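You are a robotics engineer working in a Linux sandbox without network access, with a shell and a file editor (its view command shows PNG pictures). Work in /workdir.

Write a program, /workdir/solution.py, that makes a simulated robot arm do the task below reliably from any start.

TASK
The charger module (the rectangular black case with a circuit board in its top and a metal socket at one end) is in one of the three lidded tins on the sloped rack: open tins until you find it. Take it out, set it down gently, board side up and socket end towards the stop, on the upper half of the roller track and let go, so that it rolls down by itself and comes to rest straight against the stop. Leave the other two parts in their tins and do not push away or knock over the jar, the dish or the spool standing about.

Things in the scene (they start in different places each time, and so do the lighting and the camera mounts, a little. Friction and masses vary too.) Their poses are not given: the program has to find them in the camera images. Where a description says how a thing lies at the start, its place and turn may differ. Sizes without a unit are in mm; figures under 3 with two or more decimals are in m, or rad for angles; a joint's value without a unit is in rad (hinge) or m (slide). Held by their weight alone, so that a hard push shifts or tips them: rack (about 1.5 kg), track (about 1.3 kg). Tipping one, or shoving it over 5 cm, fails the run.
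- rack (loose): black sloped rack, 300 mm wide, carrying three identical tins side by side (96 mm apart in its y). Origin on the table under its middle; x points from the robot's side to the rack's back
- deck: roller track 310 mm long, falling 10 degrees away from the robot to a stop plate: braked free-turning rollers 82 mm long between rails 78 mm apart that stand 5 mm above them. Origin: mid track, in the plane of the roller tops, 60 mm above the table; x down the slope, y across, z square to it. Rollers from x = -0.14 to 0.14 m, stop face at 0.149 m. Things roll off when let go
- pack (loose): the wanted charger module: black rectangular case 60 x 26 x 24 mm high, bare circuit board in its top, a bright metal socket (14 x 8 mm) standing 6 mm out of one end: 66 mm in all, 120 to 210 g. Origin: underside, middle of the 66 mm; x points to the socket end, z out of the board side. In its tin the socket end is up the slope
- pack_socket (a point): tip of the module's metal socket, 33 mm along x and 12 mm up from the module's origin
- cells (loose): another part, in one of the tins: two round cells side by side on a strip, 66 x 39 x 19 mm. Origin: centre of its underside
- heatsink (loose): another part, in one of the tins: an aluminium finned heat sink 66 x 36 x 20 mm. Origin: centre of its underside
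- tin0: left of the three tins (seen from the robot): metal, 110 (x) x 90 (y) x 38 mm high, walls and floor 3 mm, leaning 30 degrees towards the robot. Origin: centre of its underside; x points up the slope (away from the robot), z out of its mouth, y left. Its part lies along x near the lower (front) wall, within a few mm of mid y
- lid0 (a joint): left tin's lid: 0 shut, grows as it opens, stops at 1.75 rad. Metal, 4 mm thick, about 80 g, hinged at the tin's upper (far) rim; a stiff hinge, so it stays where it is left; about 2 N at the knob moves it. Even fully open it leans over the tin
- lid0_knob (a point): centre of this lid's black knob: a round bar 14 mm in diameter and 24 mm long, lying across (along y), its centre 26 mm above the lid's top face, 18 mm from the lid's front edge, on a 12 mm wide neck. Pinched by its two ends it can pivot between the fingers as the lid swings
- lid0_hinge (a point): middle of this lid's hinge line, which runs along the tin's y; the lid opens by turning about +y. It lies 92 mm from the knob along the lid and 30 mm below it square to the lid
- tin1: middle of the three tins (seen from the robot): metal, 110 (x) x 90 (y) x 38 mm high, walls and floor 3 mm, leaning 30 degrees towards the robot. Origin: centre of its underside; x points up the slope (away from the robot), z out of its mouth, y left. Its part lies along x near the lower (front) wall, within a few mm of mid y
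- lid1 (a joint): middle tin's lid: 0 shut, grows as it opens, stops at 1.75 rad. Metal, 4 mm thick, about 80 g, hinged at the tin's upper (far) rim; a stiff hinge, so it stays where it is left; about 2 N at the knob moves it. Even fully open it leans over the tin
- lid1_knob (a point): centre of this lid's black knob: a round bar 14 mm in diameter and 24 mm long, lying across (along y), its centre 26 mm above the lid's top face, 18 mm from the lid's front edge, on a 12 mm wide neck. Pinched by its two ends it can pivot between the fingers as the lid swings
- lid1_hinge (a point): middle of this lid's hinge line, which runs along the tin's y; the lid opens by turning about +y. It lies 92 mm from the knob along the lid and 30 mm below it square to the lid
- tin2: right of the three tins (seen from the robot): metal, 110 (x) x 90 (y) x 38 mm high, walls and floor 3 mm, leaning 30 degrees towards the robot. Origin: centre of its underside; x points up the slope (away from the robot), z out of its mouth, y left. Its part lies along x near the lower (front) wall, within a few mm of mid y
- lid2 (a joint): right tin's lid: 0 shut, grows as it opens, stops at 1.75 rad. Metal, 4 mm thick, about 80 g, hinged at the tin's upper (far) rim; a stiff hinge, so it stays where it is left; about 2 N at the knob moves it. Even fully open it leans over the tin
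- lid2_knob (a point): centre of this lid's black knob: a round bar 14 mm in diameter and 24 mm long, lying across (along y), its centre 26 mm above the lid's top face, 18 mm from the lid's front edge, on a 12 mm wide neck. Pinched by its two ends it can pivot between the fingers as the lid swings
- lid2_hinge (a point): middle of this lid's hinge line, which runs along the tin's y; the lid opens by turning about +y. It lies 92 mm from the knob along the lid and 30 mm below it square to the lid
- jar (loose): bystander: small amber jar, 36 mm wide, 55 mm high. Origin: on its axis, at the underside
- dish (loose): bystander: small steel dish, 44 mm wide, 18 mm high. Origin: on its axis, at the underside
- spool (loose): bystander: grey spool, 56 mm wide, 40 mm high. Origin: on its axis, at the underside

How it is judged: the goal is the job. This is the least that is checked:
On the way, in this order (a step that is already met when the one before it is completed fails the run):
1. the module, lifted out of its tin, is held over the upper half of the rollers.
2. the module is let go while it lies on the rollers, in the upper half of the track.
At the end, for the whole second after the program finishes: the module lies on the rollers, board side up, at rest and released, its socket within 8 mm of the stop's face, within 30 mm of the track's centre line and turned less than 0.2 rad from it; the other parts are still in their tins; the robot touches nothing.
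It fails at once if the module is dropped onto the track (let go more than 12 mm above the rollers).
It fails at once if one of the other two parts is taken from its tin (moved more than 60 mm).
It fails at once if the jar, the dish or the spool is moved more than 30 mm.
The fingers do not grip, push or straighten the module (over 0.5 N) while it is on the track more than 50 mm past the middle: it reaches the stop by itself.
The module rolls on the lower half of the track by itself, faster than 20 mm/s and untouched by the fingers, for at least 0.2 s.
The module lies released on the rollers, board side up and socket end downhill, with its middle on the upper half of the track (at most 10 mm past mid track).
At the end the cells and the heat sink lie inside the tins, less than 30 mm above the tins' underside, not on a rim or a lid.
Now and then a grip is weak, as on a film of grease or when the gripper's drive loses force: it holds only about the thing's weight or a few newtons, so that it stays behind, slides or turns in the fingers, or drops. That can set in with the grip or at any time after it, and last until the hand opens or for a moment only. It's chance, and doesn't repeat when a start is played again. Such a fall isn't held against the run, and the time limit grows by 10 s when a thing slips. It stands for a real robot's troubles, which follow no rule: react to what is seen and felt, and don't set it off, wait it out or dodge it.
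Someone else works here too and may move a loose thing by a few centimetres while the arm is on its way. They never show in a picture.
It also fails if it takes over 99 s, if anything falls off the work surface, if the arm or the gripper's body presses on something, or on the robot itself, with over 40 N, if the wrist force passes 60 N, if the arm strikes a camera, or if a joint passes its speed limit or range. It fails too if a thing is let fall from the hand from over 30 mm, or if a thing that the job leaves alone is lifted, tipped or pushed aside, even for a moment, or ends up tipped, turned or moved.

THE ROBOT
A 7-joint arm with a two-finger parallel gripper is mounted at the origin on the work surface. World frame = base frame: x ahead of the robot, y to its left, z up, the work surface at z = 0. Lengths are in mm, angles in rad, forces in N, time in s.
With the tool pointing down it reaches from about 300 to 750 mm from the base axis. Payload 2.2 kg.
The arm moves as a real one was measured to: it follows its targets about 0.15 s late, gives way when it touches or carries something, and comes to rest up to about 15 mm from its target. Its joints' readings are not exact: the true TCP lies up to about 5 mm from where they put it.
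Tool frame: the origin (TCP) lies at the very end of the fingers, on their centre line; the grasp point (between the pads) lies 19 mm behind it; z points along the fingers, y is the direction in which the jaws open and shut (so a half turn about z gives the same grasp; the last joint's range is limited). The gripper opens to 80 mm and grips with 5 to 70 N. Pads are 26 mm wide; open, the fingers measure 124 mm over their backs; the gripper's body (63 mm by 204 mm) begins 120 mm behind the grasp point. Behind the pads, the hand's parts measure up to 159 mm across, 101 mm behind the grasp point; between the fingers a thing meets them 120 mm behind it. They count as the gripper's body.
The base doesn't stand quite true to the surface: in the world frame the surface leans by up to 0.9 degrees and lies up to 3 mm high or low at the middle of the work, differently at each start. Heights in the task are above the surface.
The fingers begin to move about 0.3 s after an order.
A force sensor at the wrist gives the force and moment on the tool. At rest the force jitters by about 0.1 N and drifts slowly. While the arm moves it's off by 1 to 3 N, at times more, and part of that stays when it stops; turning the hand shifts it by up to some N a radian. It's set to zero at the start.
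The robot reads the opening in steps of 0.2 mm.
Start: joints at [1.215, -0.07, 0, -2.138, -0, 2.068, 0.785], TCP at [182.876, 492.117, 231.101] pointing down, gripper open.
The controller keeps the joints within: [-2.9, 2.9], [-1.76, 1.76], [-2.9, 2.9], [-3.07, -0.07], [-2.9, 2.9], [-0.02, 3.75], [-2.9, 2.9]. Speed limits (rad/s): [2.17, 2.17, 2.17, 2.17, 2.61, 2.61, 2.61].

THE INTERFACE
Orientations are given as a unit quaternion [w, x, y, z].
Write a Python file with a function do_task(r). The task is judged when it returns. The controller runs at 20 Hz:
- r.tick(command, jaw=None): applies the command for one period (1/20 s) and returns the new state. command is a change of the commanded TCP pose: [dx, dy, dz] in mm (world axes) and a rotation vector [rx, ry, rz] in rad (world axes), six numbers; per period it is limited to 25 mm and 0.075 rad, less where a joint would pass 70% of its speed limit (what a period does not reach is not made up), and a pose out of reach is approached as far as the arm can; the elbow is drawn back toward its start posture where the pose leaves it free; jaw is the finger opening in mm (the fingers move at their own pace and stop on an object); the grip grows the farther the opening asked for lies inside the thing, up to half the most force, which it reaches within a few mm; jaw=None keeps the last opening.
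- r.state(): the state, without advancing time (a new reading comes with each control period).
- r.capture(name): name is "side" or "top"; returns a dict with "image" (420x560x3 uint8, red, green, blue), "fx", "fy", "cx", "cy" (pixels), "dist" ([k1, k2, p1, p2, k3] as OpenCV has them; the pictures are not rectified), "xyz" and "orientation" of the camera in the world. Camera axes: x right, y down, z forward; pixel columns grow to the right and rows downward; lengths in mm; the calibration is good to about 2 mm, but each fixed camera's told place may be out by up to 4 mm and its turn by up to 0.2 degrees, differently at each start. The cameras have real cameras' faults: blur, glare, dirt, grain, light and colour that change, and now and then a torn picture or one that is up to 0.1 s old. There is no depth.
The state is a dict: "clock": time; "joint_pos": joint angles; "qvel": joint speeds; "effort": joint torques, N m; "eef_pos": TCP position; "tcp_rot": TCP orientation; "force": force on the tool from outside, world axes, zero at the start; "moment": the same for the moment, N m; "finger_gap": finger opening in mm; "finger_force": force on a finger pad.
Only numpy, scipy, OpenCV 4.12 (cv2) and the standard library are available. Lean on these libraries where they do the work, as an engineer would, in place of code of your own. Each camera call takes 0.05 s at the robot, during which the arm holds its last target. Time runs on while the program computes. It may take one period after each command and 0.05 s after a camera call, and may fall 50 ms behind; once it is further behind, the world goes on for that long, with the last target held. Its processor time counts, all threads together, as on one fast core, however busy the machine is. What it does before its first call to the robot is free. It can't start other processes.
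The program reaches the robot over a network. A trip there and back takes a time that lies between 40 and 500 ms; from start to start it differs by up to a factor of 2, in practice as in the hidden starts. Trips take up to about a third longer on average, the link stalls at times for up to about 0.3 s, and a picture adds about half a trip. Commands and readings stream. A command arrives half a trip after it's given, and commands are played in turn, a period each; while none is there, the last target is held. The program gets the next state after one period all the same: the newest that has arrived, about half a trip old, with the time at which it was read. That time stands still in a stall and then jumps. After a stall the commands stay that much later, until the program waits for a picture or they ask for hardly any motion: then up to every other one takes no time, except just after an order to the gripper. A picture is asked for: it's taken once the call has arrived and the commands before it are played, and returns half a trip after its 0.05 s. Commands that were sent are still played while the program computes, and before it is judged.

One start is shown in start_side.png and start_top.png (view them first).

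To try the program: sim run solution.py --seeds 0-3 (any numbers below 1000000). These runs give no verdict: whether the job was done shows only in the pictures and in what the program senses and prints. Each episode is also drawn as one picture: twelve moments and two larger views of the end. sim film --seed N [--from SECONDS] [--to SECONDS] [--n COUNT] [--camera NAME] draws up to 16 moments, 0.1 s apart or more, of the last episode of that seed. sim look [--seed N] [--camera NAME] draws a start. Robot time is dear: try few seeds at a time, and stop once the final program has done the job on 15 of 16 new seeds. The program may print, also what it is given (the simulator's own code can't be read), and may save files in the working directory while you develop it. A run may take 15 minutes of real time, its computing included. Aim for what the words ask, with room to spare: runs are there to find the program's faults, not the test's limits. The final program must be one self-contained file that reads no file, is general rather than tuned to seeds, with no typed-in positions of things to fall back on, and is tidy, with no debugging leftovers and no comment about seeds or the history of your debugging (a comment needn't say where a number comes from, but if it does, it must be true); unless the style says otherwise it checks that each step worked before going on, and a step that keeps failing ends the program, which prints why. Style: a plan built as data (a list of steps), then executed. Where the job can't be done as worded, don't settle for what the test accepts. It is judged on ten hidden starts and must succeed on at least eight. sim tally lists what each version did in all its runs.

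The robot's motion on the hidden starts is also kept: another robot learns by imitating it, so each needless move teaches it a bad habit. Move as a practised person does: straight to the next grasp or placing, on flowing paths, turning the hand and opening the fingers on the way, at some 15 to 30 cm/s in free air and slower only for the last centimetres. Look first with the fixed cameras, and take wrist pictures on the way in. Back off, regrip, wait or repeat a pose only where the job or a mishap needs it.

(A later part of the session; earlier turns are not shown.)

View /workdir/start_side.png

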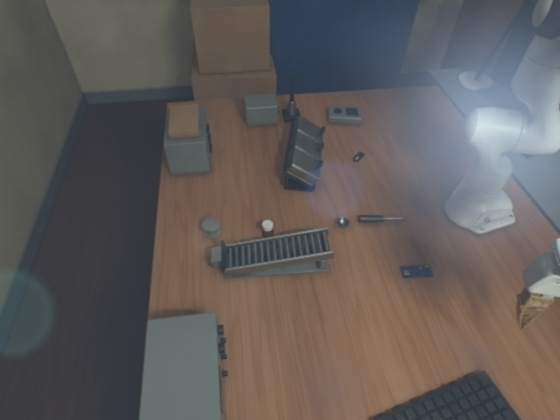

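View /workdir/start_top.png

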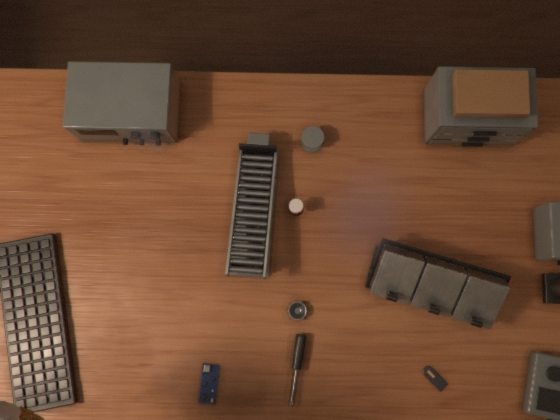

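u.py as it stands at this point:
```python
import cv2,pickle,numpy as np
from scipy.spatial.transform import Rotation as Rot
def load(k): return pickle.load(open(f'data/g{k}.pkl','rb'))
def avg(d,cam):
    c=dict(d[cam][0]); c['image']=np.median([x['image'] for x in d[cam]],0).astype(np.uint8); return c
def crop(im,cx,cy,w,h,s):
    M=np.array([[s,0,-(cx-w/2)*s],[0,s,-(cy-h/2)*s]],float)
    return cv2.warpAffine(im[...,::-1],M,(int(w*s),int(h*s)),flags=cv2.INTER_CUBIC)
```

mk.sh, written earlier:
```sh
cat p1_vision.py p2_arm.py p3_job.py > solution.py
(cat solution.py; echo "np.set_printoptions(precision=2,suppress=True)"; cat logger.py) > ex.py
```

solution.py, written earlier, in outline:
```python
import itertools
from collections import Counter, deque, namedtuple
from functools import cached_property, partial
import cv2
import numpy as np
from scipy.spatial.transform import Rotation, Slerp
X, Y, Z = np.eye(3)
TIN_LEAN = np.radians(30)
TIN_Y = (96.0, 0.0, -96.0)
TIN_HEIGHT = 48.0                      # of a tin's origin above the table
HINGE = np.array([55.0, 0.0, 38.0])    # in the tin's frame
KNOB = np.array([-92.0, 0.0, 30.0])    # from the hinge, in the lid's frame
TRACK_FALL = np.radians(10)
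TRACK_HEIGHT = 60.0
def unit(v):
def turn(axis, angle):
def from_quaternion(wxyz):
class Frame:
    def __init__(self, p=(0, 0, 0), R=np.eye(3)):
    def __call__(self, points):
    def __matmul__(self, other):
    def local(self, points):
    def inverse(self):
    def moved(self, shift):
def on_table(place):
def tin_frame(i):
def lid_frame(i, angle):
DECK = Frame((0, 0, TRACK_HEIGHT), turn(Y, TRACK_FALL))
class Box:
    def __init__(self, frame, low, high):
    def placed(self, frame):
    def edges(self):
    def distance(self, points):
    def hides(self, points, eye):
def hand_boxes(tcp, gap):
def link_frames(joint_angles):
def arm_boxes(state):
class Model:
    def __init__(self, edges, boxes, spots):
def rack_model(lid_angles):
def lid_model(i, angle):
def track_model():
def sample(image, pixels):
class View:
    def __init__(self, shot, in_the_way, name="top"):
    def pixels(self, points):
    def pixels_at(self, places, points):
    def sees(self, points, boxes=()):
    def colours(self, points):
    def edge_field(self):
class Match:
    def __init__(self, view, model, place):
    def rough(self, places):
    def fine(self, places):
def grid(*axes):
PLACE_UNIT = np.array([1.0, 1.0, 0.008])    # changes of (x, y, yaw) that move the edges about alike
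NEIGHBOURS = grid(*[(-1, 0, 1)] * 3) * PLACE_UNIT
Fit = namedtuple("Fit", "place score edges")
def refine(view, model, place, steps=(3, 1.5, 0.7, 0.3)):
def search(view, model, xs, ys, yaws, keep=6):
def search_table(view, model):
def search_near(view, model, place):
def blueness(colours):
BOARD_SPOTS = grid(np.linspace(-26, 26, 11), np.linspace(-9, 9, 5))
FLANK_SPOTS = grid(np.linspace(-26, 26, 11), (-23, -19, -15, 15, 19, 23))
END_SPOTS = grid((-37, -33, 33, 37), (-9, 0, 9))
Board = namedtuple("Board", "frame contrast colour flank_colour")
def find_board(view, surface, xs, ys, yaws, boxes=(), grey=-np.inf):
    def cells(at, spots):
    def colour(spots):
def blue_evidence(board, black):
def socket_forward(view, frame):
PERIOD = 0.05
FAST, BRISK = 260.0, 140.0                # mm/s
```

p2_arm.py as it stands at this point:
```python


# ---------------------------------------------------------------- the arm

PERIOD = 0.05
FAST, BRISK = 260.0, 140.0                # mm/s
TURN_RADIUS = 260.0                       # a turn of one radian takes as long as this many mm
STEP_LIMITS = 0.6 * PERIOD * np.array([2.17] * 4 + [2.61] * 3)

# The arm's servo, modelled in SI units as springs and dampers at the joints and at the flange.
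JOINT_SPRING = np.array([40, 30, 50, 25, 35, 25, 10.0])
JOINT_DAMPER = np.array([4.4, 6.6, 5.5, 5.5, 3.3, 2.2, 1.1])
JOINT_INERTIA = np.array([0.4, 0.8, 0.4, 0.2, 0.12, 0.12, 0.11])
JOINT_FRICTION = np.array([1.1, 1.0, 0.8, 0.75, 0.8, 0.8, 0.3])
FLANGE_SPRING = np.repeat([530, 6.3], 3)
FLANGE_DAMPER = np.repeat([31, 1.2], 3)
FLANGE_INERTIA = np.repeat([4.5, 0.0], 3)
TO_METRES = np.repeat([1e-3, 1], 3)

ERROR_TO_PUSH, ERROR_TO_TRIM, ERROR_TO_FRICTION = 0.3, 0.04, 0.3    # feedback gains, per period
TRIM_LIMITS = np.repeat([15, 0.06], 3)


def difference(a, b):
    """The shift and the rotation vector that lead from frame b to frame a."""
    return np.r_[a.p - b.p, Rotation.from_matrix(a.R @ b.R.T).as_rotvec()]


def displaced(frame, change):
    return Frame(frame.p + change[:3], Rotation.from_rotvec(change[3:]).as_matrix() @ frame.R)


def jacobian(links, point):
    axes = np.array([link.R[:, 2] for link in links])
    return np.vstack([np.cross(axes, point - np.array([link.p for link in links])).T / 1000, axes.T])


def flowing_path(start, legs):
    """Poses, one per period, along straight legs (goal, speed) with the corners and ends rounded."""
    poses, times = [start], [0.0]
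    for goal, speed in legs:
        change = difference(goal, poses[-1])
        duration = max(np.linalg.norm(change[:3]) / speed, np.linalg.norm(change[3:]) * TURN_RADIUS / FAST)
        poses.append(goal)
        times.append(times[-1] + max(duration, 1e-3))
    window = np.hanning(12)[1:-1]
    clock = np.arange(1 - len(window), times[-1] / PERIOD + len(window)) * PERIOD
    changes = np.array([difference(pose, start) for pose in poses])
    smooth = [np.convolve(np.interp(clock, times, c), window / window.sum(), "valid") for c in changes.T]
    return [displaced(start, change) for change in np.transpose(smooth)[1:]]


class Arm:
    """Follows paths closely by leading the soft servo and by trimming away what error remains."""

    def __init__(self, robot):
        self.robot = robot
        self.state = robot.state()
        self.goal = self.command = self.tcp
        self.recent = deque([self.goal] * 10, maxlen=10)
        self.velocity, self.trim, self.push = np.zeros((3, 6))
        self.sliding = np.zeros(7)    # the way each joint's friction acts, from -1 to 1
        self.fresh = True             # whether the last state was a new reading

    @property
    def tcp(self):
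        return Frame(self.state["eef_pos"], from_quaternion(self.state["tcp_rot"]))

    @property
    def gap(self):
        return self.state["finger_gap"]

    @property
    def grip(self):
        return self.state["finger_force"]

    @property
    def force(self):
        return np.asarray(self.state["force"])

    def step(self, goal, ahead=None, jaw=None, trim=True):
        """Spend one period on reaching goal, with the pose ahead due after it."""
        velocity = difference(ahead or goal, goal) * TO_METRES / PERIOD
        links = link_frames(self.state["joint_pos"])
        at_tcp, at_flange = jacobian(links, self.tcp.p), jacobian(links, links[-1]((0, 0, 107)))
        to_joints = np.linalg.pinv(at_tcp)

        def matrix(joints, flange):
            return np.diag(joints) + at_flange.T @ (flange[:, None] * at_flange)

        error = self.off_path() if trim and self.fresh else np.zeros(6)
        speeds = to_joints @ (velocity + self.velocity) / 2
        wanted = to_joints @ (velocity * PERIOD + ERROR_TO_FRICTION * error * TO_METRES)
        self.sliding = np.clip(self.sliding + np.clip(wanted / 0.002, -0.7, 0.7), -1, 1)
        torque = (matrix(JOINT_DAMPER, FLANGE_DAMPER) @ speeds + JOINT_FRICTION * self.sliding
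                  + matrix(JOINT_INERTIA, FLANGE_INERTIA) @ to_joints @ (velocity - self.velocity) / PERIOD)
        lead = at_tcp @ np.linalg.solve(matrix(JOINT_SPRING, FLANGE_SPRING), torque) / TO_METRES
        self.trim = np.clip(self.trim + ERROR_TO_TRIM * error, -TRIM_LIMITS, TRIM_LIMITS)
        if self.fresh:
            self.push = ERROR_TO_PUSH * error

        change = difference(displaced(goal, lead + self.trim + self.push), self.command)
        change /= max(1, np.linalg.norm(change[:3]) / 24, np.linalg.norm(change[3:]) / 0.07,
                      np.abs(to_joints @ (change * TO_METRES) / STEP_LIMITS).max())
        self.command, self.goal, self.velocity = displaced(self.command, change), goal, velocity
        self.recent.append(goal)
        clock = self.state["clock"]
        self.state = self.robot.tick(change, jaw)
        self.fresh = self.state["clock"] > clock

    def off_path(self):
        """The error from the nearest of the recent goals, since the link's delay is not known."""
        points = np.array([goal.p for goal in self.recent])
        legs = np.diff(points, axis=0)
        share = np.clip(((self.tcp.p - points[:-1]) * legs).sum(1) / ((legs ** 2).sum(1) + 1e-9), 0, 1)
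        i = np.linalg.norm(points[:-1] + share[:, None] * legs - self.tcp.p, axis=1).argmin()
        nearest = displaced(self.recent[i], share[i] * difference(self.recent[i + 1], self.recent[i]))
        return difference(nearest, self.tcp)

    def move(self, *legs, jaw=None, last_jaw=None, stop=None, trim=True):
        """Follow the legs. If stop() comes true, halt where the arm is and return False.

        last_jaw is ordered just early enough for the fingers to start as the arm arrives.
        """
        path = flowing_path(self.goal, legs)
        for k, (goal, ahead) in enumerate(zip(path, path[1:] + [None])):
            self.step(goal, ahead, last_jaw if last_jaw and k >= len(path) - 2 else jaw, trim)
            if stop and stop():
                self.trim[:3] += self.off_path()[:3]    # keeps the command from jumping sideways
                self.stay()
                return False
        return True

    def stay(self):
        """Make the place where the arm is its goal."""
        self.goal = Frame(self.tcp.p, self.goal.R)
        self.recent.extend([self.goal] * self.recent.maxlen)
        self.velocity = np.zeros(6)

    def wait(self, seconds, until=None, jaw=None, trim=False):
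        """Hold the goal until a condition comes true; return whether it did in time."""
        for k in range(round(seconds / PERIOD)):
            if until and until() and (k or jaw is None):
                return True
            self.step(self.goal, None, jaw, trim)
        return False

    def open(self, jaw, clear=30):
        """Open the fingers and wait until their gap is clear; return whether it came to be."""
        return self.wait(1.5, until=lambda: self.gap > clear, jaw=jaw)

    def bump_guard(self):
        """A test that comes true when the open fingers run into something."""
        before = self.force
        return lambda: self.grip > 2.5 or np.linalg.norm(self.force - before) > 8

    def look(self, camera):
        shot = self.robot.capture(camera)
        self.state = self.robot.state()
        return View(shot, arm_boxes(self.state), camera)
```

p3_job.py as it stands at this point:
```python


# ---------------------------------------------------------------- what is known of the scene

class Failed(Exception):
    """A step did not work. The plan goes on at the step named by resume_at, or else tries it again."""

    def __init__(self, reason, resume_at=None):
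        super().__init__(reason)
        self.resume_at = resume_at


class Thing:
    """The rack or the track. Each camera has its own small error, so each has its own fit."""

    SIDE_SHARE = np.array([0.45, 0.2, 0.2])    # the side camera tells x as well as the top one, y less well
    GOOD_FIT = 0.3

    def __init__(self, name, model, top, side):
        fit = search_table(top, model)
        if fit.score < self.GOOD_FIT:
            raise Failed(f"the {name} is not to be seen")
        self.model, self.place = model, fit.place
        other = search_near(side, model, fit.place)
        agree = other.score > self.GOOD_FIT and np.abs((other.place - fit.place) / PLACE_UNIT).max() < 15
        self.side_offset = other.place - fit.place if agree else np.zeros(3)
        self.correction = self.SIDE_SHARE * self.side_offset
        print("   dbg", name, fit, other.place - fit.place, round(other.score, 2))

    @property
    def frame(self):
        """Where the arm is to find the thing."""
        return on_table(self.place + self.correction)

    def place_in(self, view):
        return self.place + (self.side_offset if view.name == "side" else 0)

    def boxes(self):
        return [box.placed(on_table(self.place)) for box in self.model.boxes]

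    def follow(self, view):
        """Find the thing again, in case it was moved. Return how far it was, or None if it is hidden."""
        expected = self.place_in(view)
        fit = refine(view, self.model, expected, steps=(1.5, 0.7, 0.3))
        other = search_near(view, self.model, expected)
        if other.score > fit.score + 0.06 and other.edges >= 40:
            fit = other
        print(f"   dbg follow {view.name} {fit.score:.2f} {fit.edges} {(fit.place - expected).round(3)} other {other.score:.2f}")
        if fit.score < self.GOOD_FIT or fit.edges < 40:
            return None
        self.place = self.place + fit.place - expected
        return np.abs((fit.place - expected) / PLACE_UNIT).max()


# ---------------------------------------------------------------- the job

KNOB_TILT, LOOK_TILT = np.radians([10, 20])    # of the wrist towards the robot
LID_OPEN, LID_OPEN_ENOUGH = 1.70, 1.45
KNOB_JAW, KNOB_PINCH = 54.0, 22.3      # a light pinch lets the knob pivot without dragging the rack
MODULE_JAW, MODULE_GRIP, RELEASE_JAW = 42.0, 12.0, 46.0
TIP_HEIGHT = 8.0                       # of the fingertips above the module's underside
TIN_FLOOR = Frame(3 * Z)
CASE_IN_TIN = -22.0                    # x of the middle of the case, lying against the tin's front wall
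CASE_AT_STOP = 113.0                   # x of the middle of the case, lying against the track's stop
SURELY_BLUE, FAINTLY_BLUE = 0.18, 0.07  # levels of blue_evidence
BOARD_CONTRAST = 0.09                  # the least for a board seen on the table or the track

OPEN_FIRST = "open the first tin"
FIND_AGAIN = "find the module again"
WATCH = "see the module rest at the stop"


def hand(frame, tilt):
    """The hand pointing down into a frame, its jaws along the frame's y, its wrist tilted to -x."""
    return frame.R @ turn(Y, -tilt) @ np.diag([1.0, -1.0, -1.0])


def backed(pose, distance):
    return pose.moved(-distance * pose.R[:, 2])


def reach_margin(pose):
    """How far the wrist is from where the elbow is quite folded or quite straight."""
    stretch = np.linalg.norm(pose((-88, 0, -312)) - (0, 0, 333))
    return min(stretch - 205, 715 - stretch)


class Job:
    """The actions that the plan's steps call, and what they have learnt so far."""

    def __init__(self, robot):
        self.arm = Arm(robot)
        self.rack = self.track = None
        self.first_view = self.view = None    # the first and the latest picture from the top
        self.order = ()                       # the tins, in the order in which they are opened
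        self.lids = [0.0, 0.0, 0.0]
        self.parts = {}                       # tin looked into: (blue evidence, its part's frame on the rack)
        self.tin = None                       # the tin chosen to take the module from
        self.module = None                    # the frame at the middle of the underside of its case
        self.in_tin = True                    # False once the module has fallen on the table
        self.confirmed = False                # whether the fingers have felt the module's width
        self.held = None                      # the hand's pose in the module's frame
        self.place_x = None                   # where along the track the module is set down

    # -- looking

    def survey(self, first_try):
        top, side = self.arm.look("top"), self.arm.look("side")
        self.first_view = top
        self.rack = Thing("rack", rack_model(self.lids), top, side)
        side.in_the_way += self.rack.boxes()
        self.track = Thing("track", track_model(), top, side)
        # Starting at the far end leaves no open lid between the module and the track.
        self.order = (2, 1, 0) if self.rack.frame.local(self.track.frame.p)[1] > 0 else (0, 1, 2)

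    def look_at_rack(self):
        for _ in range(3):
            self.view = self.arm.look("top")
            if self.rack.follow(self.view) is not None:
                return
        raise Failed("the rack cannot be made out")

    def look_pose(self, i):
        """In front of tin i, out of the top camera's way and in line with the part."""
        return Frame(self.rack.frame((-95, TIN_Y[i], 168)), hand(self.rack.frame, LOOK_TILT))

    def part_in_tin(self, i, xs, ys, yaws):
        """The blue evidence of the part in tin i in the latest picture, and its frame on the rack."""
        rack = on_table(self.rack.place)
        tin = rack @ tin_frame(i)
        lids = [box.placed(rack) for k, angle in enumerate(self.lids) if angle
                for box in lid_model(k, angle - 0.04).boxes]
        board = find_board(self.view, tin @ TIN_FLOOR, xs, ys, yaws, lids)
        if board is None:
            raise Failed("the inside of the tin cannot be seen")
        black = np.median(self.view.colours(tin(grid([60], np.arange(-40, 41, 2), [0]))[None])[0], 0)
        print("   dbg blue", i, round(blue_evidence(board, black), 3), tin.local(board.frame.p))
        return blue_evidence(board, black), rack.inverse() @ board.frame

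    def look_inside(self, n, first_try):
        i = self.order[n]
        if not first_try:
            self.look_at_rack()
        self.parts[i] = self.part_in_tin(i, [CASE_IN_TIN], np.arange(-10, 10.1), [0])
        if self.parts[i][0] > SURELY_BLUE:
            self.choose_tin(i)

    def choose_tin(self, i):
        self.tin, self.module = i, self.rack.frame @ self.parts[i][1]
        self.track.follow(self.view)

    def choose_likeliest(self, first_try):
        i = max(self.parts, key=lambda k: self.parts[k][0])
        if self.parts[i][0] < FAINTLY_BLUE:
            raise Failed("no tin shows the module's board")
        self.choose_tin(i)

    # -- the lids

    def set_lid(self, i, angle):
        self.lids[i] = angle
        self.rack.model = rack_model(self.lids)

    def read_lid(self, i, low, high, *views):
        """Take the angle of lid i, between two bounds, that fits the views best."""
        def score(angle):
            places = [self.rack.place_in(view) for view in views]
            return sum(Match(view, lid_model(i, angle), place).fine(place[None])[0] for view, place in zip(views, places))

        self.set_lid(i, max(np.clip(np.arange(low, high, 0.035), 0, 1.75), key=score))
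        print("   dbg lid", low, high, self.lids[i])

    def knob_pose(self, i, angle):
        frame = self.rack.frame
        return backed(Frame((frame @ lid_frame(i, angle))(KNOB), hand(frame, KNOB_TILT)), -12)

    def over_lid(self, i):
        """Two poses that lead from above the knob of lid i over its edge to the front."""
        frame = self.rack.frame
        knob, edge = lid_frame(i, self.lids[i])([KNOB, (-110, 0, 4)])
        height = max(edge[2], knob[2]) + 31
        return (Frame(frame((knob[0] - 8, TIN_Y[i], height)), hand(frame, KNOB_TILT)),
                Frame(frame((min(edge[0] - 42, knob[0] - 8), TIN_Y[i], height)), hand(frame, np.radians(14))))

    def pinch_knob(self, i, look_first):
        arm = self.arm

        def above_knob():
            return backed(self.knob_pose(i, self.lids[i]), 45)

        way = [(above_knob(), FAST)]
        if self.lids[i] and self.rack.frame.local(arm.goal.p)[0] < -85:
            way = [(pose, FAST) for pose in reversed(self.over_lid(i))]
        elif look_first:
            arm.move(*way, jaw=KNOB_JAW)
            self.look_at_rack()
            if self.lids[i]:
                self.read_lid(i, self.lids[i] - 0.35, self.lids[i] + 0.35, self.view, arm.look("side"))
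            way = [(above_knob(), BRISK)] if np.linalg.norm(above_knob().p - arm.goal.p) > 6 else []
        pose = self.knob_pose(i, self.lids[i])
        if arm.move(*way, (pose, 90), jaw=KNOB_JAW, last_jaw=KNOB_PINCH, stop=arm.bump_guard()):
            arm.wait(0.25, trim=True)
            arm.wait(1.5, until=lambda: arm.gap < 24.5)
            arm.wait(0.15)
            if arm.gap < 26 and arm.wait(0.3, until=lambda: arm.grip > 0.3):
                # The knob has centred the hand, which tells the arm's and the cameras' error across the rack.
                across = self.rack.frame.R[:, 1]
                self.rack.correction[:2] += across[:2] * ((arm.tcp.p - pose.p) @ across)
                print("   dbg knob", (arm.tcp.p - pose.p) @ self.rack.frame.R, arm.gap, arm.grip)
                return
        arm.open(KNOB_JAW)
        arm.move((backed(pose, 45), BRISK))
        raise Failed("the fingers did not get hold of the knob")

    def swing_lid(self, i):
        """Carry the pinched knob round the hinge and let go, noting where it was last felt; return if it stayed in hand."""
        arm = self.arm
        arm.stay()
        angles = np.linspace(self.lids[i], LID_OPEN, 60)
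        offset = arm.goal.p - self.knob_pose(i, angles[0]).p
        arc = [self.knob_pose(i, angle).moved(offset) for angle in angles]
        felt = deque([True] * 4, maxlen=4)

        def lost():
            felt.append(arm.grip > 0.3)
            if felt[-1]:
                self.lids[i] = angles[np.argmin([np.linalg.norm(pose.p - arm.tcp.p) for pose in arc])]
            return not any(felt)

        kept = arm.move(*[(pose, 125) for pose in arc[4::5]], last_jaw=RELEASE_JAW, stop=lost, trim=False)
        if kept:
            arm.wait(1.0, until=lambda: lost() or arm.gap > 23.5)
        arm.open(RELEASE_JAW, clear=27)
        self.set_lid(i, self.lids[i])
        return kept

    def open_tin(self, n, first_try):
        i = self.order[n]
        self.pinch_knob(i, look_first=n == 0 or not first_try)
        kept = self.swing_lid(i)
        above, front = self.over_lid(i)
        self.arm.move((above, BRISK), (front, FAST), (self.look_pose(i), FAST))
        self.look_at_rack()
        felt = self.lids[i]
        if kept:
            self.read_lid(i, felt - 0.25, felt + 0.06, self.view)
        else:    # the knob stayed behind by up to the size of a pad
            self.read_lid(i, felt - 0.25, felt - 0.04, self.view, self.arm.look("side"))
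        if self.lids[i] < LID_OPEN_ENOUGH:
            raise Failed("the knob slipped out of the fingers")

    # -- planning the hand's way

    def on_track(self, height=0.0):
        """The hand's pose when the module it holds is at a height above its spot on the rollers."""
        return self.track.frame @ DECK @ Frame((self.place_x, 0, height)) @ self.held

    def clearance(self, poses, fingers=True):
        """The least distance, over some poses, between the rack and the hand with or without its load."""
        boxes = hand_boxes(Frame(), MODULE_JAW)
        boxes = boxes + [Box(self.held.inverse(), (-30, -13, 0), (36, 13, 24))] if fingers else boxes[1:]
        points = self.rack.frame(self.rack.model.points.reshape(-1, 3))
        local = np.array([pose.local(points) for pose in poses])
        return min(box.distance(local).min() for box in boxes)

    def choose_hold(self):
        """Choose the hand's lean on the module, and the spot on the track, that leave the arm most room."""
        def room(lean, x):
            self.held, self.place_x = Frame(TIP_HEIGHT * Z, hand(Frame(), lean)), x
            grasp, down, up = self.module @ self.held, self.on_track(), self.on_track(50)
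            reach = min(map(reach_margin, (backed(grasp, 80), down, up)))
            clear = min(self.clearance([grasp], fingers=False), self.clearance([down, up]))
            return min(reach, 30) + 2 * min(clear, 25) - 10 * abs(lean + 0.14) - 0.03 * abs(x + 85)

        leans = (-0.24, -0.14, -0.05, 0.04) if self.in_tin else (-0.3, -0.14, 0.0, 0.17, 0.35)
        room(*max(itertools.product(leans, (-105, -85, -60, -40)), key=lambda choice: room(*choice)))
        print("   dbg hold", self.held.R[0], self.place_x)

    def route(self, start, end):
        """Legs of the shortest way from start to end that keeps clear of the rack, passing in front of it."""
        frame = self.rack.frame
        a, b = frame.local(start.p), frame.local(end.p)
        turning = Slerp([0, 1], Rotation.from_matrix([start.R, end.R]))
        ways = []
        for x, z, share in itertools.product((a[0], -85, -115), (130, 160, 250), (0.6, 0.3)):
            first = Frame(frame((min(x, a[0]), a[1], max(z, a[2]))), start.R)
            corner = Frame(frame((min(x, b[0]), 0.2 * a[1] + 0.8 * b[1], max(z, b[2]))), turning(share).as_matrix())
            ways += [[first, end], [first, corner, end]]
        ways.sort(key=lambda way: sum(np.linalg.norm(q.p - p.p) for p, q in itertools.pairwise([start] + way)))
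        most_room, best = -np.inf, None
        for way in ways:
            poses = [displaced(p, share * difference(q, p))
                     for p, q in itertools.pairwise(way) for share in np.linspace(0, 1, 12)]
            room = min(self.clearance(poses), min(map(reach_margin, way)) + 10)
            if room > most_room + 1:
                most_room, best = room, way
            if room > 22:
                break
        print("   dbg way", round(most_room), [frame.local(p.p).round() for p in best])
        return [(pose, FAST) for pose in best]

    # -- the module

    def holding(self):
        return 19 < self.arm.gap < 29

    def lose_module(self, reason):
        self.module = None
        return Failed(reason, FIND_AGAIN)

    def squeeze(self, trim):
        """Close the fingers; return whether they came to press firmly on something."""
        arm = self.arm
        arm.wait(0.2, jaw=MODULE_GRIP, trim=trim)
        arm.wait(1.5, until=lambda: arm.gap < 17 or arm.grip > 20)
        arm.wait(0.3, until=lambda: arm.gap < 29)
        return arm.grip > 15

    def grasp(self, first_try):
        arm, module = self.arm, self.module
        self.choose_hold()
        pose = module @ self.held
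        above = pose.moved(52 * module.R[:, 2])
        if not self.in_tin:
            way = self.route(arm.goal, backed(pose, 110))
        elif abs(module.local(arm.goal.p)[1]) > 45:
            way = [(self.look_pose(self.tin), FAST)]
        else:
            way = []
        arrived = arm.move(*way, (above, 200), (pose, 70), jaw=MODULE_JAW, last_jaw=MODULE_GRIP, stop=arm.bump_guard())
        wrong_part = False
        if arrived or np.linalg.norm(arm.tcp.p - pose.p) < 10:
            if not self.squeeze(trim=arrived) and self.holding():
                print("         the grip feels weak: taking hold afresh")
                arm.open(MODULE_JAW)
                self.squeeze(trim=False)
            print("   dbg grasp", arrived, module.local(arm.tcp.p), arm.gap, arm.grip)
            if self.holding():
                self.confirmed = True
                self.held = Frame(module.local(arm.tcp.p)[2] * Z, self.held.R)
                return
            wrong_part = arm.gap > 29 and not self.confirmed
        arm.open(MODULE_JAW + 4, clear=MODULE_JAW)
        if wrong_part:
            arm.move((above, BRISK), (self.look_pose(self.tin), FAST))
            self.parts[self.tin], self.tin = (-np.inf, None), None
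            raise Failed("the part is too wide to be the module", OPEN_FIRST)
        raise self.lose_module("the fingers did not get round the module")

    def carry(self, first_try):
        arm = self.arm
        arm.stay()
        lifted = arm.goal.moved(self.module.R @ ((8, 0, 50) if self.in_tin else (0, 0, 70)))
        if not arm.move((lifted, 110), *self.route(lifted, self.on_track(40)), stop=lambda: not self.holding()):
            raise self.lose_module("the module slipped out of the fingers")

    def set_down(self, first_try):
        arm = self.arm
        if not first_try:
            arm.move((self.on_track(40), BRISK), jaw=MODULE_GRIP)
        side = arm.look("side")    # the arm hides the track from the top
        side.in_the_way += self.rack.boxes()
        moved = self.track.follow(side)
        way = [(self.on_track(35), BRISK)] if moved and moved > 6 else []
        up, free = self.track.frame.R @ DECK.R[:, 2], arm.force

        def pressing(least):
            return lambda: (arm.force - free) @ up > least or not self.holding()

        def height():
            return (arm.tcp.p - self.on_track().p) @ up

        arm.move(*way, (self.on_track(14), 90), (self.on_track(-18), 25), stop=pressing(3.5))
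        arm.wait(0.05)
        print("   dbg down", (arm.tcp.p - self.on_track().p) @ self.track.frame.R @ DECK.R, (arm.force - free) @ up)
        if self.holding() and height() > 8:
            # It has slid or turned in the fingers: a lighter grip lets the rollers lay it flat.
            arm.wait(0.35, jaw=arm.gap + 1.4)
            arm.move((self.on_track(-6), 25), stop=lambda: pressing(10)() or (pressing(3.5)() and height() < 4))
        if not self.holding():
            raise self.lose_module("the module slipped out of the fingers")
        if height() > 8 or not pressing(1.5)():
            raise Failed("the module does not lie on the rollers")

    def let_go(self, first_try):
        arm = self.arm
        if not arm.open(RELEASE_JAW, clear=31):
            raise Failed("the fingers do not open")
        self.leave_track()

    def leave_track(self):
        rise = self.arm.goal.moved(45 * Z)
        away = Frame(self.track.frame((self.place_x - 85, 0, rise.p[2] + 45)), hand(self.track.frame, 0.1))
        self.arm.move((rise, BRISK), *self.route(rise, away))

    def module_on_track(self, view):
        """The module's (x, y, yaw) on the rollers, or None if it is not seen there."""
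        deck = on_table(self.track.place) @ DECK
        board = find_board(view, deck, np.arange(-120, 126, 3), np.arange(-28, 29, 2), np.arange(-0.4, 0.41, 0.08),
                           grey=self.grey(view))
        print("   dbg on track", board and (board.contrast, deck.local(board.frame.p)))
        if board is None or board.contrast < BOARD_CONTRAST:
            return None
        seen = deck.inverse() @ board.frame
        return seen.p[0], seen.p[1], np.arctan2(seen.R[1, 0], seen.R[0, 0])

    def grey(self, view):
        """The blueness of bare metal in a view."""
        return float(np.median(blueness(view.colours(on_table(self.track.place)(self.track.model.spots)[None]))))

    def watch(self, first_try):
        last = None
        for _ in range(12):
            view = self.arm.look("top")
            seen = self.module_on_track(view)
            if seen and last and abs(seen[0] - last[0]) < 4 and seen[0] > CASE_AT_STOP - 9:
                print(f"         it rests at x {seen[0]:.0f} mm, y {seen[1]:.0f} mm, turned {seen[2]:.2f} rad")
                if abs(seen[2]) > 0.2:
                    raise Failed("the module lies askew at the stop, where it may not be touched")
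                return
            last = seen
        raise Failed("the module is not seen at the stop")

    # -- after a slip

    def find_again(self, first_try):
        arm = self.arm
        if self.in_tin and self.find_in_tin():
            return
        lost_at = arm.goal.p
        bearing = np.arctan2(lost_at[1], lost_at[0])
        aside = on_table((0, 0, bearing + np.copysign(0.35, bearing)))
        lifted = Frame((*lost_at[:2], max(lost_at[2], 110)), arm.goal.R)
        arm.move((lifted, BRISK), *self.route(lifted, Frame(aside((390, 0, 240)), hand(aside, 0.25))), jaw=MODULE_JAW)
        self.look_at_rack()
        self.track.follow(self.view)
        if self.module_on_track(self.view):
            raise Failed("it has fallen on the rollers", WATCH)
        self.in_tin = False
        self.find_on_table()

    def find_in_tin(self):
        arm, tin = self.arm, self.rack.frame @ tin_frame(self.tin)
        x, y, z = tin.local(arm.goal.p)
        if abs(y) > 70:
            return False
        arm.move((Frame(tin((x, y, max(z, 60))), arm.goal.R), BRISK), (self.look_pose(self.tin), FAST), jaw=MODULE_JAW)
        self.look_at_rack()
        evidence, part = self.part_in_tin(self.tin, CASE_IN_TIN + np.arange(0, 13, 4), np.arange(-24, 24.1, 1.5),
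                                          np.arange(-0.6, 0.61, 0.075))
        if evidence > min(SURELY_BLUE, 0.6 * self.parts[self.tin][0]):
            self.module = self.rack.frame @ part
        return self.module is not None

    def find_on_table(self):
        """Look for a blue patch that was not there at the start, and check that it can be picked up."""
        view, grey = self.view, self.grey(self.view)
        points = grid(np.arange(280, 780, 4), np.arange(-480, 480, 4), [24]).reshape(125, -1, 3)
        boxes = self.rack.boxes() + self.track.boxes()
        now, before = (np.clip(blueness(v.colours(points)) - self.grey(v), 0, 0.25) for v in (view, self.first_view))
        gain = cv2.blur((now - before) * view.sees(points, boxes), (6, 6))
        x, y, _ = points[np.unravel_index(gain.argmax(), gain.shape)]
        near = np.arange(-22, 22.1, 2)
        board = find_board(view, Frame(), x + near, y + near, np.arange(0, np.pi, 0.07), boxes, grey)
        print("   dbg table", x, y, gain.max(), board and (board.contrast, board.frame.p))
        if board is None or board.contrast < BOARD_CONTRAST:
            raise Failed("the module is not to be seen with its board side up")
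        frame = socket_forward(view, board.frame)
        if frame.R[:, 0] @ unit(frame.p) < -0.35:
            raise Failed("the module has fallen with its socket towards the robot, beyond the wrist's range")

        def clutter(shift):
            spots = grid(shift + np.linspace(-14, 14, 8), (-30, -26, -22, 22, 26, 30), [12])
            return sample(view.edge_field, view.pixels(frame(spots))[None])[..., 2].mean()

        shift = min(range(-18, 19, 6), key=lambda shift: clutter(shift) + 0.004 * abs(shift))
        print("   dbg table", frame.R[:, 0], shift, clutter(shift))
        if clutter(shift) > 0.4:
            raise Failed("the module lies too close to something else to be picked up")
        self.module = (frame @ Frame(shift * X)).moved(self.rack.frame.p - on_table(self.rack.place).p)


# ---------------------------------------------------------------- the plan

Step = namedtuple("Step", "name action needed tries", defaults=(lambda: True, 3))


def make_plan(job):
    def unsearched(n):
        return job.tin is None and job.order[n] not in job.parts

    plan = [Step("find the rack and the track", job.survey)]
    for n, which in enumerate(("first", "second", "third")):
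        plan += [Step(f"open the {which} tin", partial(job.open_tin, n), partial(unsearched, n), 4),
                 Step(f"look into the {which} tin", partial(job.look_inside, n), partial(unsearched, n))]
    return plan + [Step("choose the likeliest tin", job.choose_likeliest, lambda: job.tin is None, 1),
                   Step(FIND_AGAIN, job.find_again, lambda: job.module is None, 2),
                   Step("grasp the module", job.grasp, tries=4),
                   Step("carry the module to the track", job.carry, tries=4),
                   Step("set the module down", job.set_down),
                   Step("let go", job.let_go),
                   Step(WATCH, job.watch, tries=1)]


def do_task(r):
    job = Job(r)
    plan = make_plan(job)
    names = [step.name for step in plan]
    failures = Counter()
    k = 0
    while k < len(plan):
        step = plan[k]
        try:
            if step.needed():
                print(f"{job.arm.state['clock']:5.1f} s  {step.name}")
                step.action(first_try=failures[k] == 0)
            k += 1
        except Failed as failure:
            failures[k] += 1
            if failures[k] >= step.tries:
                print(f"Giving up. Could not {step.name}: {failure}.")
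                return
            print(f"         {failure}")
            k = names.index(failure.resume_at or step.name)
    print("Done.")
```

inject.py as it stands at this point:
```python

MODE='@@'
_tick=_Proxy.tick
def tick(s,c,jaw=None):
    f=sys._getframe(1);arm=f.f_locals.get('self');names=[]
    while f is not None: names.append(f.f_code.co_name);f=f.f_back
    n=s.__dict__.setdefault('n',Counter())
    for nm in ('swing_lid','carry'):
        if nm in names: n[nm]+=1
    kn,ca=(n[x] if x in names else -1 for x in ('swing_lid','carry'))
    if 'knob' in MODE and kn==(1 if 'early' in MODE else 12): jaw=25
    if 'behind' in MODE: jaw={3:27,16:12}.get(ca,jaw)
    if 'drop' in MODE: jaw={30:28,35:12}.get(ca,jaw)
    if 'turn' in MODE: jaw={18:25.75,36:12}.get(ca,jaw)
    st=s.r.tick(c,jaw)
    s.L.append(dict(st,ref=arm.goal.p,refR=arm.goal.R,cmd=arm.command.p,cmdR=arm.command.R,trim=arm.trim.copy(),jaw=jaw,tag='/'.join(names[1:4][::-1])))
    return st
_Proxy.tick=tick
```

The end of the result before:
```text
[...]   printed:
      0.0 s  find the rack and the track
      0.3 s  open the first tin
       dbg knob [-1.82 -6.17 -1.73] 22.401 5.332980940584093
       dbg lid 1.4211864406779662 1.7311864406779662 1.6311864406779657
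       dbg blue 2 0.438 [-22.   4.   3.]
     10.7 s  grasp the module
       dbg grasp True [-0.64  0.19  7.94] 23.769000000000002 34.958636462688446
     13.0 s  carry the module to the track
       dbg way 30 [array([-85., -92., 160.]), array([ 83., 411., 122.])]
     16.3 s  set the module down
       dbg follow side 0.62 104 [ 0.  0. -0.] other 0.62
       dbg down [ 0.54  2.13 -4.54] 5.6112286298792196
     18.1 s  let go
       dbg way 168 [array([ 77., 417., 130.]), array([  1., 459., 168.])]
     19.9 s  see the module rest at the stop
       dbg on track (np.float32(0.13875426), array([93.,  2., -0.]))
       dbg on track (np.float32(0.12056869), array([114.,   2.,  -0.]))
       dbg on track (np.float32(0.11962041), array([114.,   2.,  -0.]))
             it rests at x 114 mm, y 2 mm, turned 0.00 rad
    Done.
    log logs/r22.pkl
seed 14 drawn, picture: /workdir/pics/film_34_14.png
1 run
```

```bash
cd /workdir; python3 - <<'E'
from solution import *
from u import crop
import pickle
np.set_printoptions(precision=1,suppress=True,linewidth=200)
rows=[]
for k,p in ((20,(480,120,0)),(21,(420,16,0))):
    d=pickle.load(open(f'logs/r{k}.pkl','rb'));S=d['shots'];V=[View(s,[]) for s in S]
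    rows.append(np.hstack([crop(V[j].image,*V[j].pixels(np.array(p)),200,160,4) for j in (0,-1)]))
    if k==20:
        for s in [s for s in d['L'] if 'carry' in s['tag']]: print(s['clock'],s['eef_pos'],s['finger_gap'],s['finger_force'],s['jaw'])
cv2.imwrite('z.png',np.vstack(rows))
E
```

View /workdir/z.png

```text
16.5 [527.5 315.2  47.4] 23.769000000000002 34.87162426114082 None
16.55 [527.5 315.2  47.3] 23.769000000000002 34.872389137744904 None
16.6 [527.6 315.1  47.4] 23.769000000000002 34.87571060657501 27
16.65 [527.6 315.1  47.4] 23.769000000000002 34.87475126981735 None
16.7 [527.6 315.1  47.3] 23.769000000000002 34.8737633228302 None
16.75 [527.7 315.   47.4] 23.769000000000002 34.87264037132263 None
16.8 [527.6 314.8  47.5] 23.769000000000002 34.860759973526 None
16.85 [527.4 314.3  47.9] 23.769000000000002 34.86408323049545 None
16.9 [526.9 313.7  49.4] 23.769000000000002 34.86348241567612 None
16.95 [525.7 312.9  51.7] 23.769000000000002 34.86337289214134 None
17.0 [524.  312.   55.1] 23.769000000000002 34.86281767487526 None
17.05 [521.9 311.1  59.3] 24.795 11.472053527255177 None
17.1 [519.7 310.4  64.2] 26.163000000000004 0.07591966423206031 None
17.15 [517.9 310.2  70.1] 26.676000000000002 0.0 None
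17.2 [516.4 310.1  76.6] 26.847 0.0 None
17.25 [514.9 310.   83.6] 27.018 0.0 12
17.3 [513.7 309.7  91.1] 27.018 0.0 None
17.35 [512.7 308.9  99.2] 27.018 0.0 None
17.3917 [511.9 307.4 106.1] 27.018 0.0 None
17.45 [510.7 303.2 114.9] 27.018 0.0 None
17.5 [509.3 297.3 120.7] 27.018 0.0 None
17.55 [507.8 289.2 124.6] 27.018 0.0 None
17.6 [506.2 279.2 126.7] 27.018 0.0 None
17.65 [504.8 267.8 127.3] 27.018 0.0 None
17.7 [503.8 255.5 127.3] 26.334 0.0 None
17.75 [503.  242.9 127.3] 22.914 0.0 None
17.8 [502.6 230.3 127.5] 18.468000000000004 0.0 None
```

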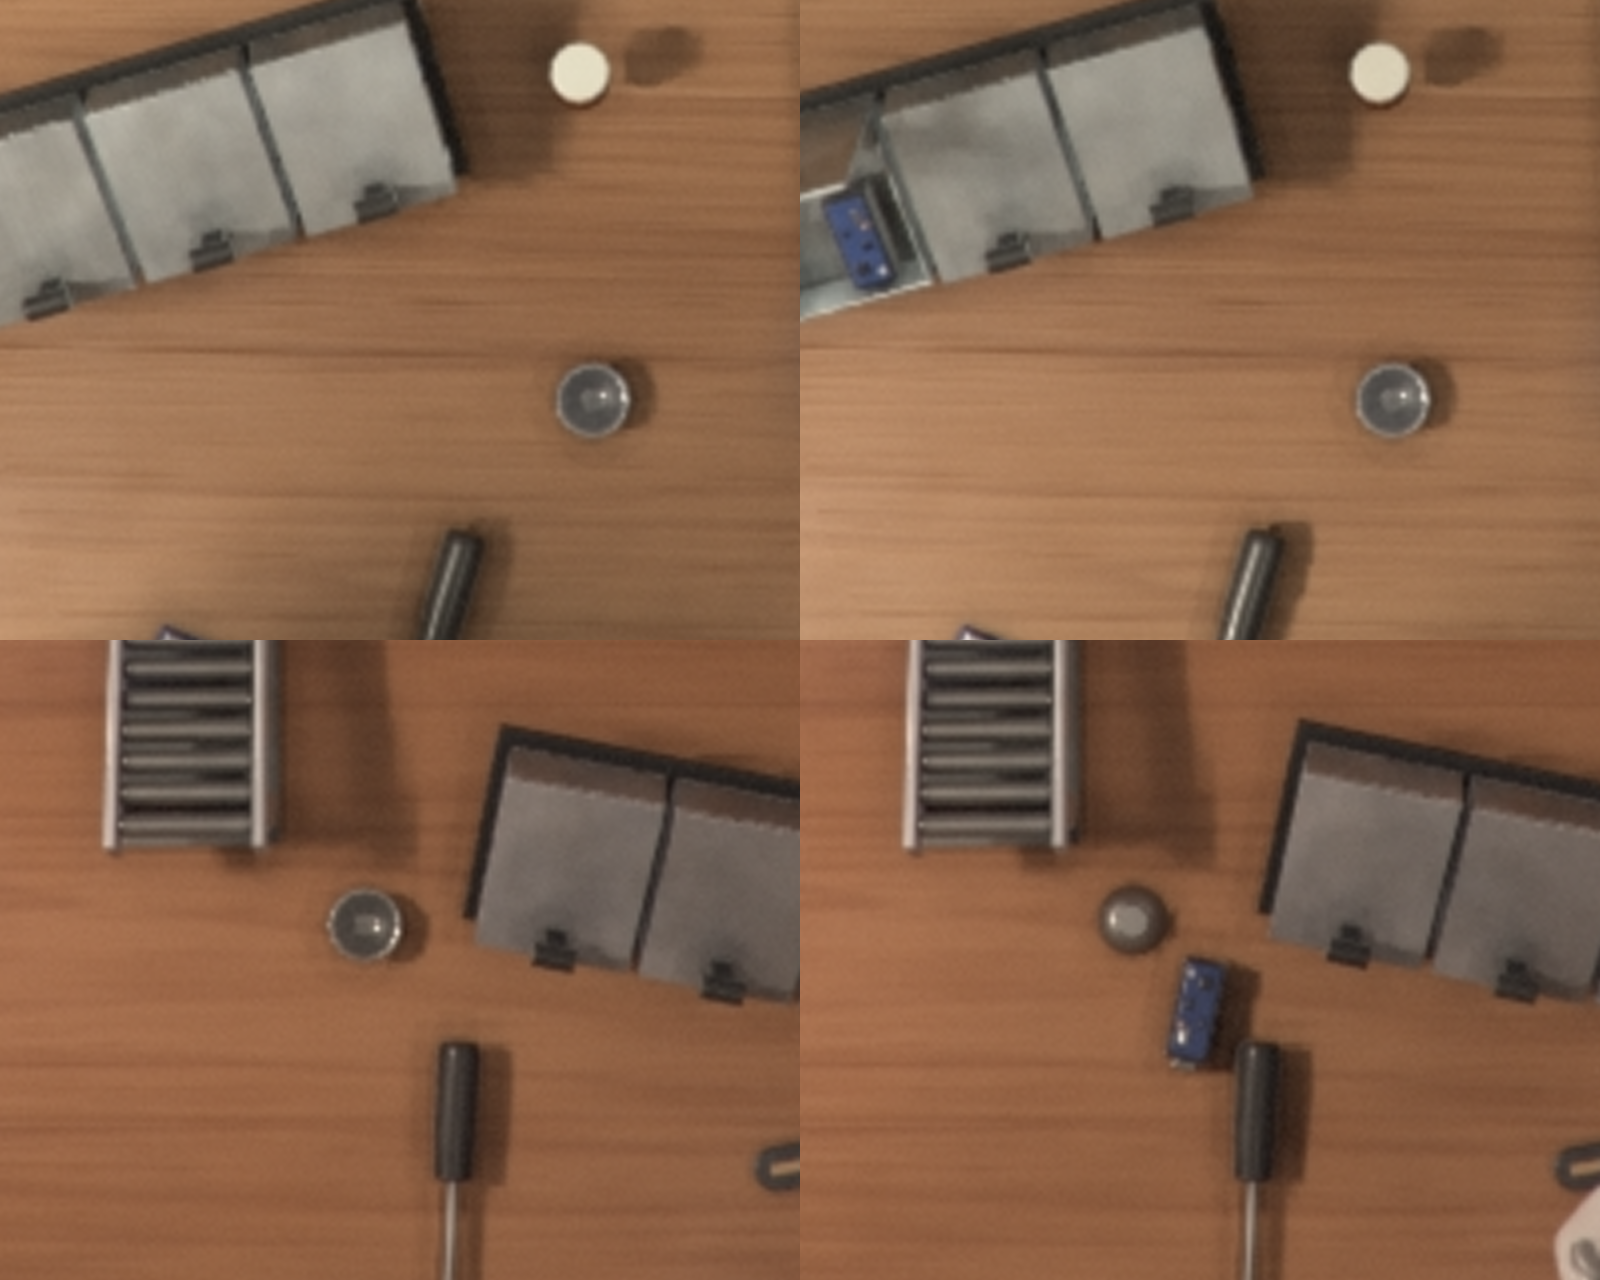

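```bash
cd /workdir; python3 - <<'E'
def rep(s,a,b):
    assert a in s,a
    return s.replace(a,b)
s=open('p2_arm.py').read()
a=s.index('    changes = np.array([difference(pose');b=s.index('class Arm')
s=s[:a]+'''    clock = np.clip(clock, 0, times[-1])
    points = np.transpose([np.interp(clock, times, c) for c in np.transpose([pose.p for pose in poses])])
    turns = Slerp(times, Rotation.from_matrix([pose.R for pose in poses]))(clock)
    spans = [slice(k, k + len(window)) for k in range(1, len(clock) - len(window) + 1)]
    return [Frame(np.average(points[span], 0, window), turns[span].mean(window).as_matrix()) for span in spans]


'''+s[b:]
open('p2_arm.py','w').write(s)
s=open('p3_job.py').read()
s=rep(s,'''    stretch = np.linalg.norm(pose((-88, 0, -312)) - (0, 0, 333))
    return min(stretch - 205, 715 - stretch)
''','''    x, y, z = pose.local(np.array([0, 0, 333]))    # the shoulder
    stretch = np.hypot(np.hypot(x, y) - 88, z + 312)
    return min(stretch - 205, 715 - stretch)


def bearing(v):
    return np.arctan2(v[1], v[0])


def twist(pose):
    """The turn of a pose's x from straight outwards, counted the way the last joint can make it."""
    middle = np.mean(TWIST_RANGE)
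    return (bearing(pose.R[:, 0]) - bearing(pose.p) - middle + np.pi) % (2 * np.pi) + middle - np.pi
''')
s=rep(s,"TIN_FLOOR =","TWIST_RANGE = (-1.95, 3.52)            # what the last joint's range allows\nTIN_FLOOR =")
s=rep(s,'''        turning = Slerp([0, 1], Rotation.from_matrix([start.R, end.R]))
''','''        yaw = twist(end) + bearing(end.p) - twist(start) - bearing(start.p)
        tilting = Slerp([0, 1], Rotation.from_matrix([start.R, turn(Z, -yaw) @ end.R]))
''')
s=rep(s,'''max(z, b[2]))), turning(share).as_matrix())
            ways += [[first, end], [first, corner, end]]''','''max(z, b[2]))),
                           turn(Z, share * yaw) @ tilting(share).as_matrix())
            ways += [[first, end], [first, corner, end]] if abs(yaw) < 2.5 else [[first, corner, end]]''')
s=rep(s,'''        if frame.R[:, 0] @ unit(frame.p) < -0.35:
            raise Failed("the module has fallen with its socket towards the robot, beyond the wrist's range")''','''        if not TWIST_RANGE[0] < twist(frame) < TWIST_RANGE[1]:
            raise Failed("the module lies turned beyond the wrist's range")''')
s=rep(s,"        if board is None or board.contrast < BOARD_CONTRAST:\n            raise Failed(\"the module is not to","        if board is None or min(board.contrast, 1.5 * gain.max()) < BOARD_CONTRAST:\n            raise Failed(\"the module is not to")
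s=rep(s,"np.arctan2(seen.R[1, 0], seen.R[0, 0])","bearing(seen.R[:, 0])")
s=rep(s,"        return 19 < self.arm.gap < 29","        return 19 < self.arm.gap < 29 and self.arm.grip > 0.1")
a=s.index('    def find_again');b=s.index('    def find_on_table')
s=s[:a]+'''    def find_again(self, first_try):
        """Look for the module in its tin, then, with the arm drawn aside, on the track and on the table."""
        arm, tin = self.arm, self.rack.frame @ tin_frame(self.tin)
        x, y, z = tin.local(arm.goal.p)
        if first_try and self.in_tin and abs(y) < 70:
            arm.move((Frame(tin((x, y, max(z, 60))), arm.goal.R), BRISK), (self.look_pose(self.tin), FAST), jaw=MODULE_JAW)
            self.look_at_rack()
            if self.find_in_tin():
                return
        side = np.sign(arm.goal.p[1]) * (1 if first_try else -1)
        aside = on_table((0, 0, bearing(arm.goal.p) + side * (0.35 if first_try else 0.8)))
        lifted = Frame((*arm.goal.p[:2], max(arm.goal.p[2], 120)), arm.goal.R)
        arm.move((lifted, BRISK), *self.route(lifted, Frame(aside((390, 0, 240)), hand(aside, 0.25))), jaw=MODULE_JAW)
        self.look_at_rack()
        if self.in_tin and self.find_in_tin():
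            return
        self.track.follow(self.view)
        if self.module_on_track(self.view):
            raise Failed("it has fallen on the rollers", WATCH)
        self.find_on_table()
        self.in_tin = False

    def find_in_tin(self):
        try:
            evidence, part = self.part_in_tin(self.tin, CASE_IN_TIN + np.arange(0, 13, 4), np.arange(-24, 24.1, 1.5),
                                              np.linspace(-0.6, 0.6, 17))
        except Failed:
            return False
        if evidence > 0.5 * self.parts[self.tin][0]:
            self.module = self.rack.frame @ part
        return self.module is not None

'''+s[b:]
s=rep(s,'''            way = [(self.look_pose(self.tin), FAST)]
        else:''','''            way = self.route(arm.goal, self.look_pose(self.tin))
        else:''')
s=rep(s,"elif abs(module.local(arm.goal.p)[1]) > 45:","elif np.linalg.norm(self.look_pose(self.tin).p - arm.goal.p) > 60:")
s=rep(s,"lambda: job.module is None, 2)","lambda: job.module is None, 3)")
s=rep(s,"np.arange(-0.4, 0.41, 0.08)","np.linspace(-0.4, 0.4, 11)")
open('p3_job.py','w').write(s)
s=open('inject.py').read()
s=s.replace("{18:25.75,36:12}","{14:25.8,36:12}").replace("MODE='@@'","MODE='@@'\nif 'turn' in MODE: CASE_IN_TIN=-10.").replace("jaw={30:28,35:12}.get(ca,jaw)","jaw={int(MODE[-2:]):28,int(MODE[-2:])+5:12}.get(ca,jaw)")
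open('inject.py','w').write(s)
E
sh mk.sh
t(){ (cat ex.py; sed "s/@@/$1/" inject.py) > ex2.py; sim run ex2.py --seeds $2 | grep -vE "dbg (follow top|hold|rack|track|lid|knob)|look into"; }
t "behind" 17; t "drop36" 17; t turn 14
```

```text
seed 17: ran (24.08 s, 1.43 s of it while the program computed)
  peaks (forces smoothed over 0.04 s; joint_speed as a share of its limit): {'wrist_N': 8.11, 'joint_speed': 0.55}
  printed:
      0.0 s  find the rack and the track
      0.3 s  open the first tin
       dbg blue 0 0.718 [-22.  -1.   3.]
      9.0 s  grasp the module
       dbg grasp True [-0.02 -1.6   7.35] 23.94 34.9602185189724
     11.4 s  carry the module to the track
       dbg way 26 [array([-42.,  93., 130.]), array([-215., -371.,  121.])]
             the module slipped out of the fingers
     12.0 s  find the module again
       dbg blue 0 0.69 [-22.  -9.   3.]
     13.2 s  grasp the module
       dbg grasp True [-1.85 -0.27  4.85] 23.94 30.781932802955957
     15.6 s  carry the module to the track
       dbg way 28 [array([-43.,  87., 130.]), array([-214., -371.,  119.])]
     18.5 s  set the module down
       dbg follow side 0.55 118 [ 0.  0. -0.] other 0.55
       dbg down [ 1.28  1.23 -4.09] 7.6015730537211805
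     20.3 s  let go
       dbg way 149 [array([-220., -368.,  130.]), array([-305., -348.,  165.])]
     22.1 s  see the module rest at the stop
       dbg on track (np.float32(0.2720849), array([111.,   8.,   0.]))
       dbg on track (np.float32(0.27216193), array([111.,   8.,   0.]))
             it rests at x 111 mm, y 8 mm, turned 0.00 rad
    Done.
    log logs/r23.pkl
seed 17 drawn, picture: /workdir/pics/film_35_17.png
1 run
seed 17: ran (21.66 s, 2.33 s of it while the program computed)
  peaks (forces smoothed over 0.04 s; joint_speed as a share of its limit): {'wrist_N': 7.2, 'joint_speed': 0.6}
  printed:
      0.0 s  find the rack and the track
      0.3 s  open the first tin
       dbg blue 0 0.733 [-22.  -1.   3.]
      9.1 s  grasp the module
       dbg grasp True [-0.03 -1.57  7.34] 23.94 34.97250884771347
     11.5 s  carry the module to the track
       dbg way 26 [array([-42.,  93., 130.]), array([-215., -370.,  121.])]
             the module slipped out of the fingers
     13.7 s  find the module again
       dbg way 89 [array([-152., -204.,  130.]), array([-314., -293.,  240.])]
       dbg blue 0 0.115 [-10.  24.   3.]
       dbg on track (np.float32(0.030310705), array([-36., -26.,  -0.]))
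       dbg table 508 -124 0.034016594 (np.float32(0.028630655), array([ 506., -132.,    0.]))
             the module is not to be seen with its board side up
     15.3 s  find the module again
       dbg way 100 [array([-313., -295.,  240.]), array([-238.,   -0.,  240.])]
       dbg blue 0 0.109 [-22.  24.   3.]
       dbg on track (np.float32(0.029761057), array([-36., -26.,  -0.]))
       dbg table 508 -124 0.037906196 (np.float32(0.032134693), array([ 504., -132.,    0.]))
             the module is not to be seen with its board side up
     17.6 s  find the module again
       dbg way 100 [array([-238.,    1.,  240.]), array([-315., -293.,  240.])]
       dbg blue 0 0.121 [-10.  24.   3.]
       dbg on track (np.float32(0.031803466), array([-36., -26.,  -0.]))
       dbg table 504 -120 0.03385906 (np.float32(0.02957185), array([ 506., -132.,    0.]))
    Giving up. Could not find the module again: the module is not to be seen with its board side up.
    log logs/r24.pkl
seed 17 drawn, picture: /workdir/pics/film_36_17.png
1 run
seed 14: ran (22.2 s, 1.48 s of it while the program computed)
  peaks (forces smoothed over 0.04 s; joint_speed as a share of its limit): {'wrist_N': 6.34, 'joint_speed': 0.53}
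  printed:
      0.0 s  find the rack and the track
      0.3 s  open the first tin
       dbg blue 2 0.482 [-10.   4.   3.]
     10.7 s  grasp the module
       dbg grasp True [0.11 0.69 8.07] 23.769000000000002 34.9572291970253
     13.0 s  carry the module to the track
       dbg way 30 [array([-85., -91., 160.]), array([ 83., 411., 122.])]
     16.3 s  set the module down
       dbg follow side 0.62 106 [0. 0. 0.] other 0.62
       dbg down [ 1.58 -2.81 -2.09] 3.510825836108303
     18.0 s  let go
       dbg way 177 [array([ 77., 411., 130.]), array([  1., 459., 170.])]
     19.8 s  see the module rest at the stop
       dbg on track (np.float32(0.13923106), array([69.,  4., -0.]))
       dbg on track (np.float32(0.11846636), array([111.,   4.,   0.]))
       dbg on track (np.float32(0.12262452), array([114.,   4.,   0.]))
             it rests at x 114 mm, y 4 mm, turned 0.08 rad
    Done.
    log logs/r25.pkl
seed 14 drawn, picture: /workdir/pics/film_37_14.png
1 run
```

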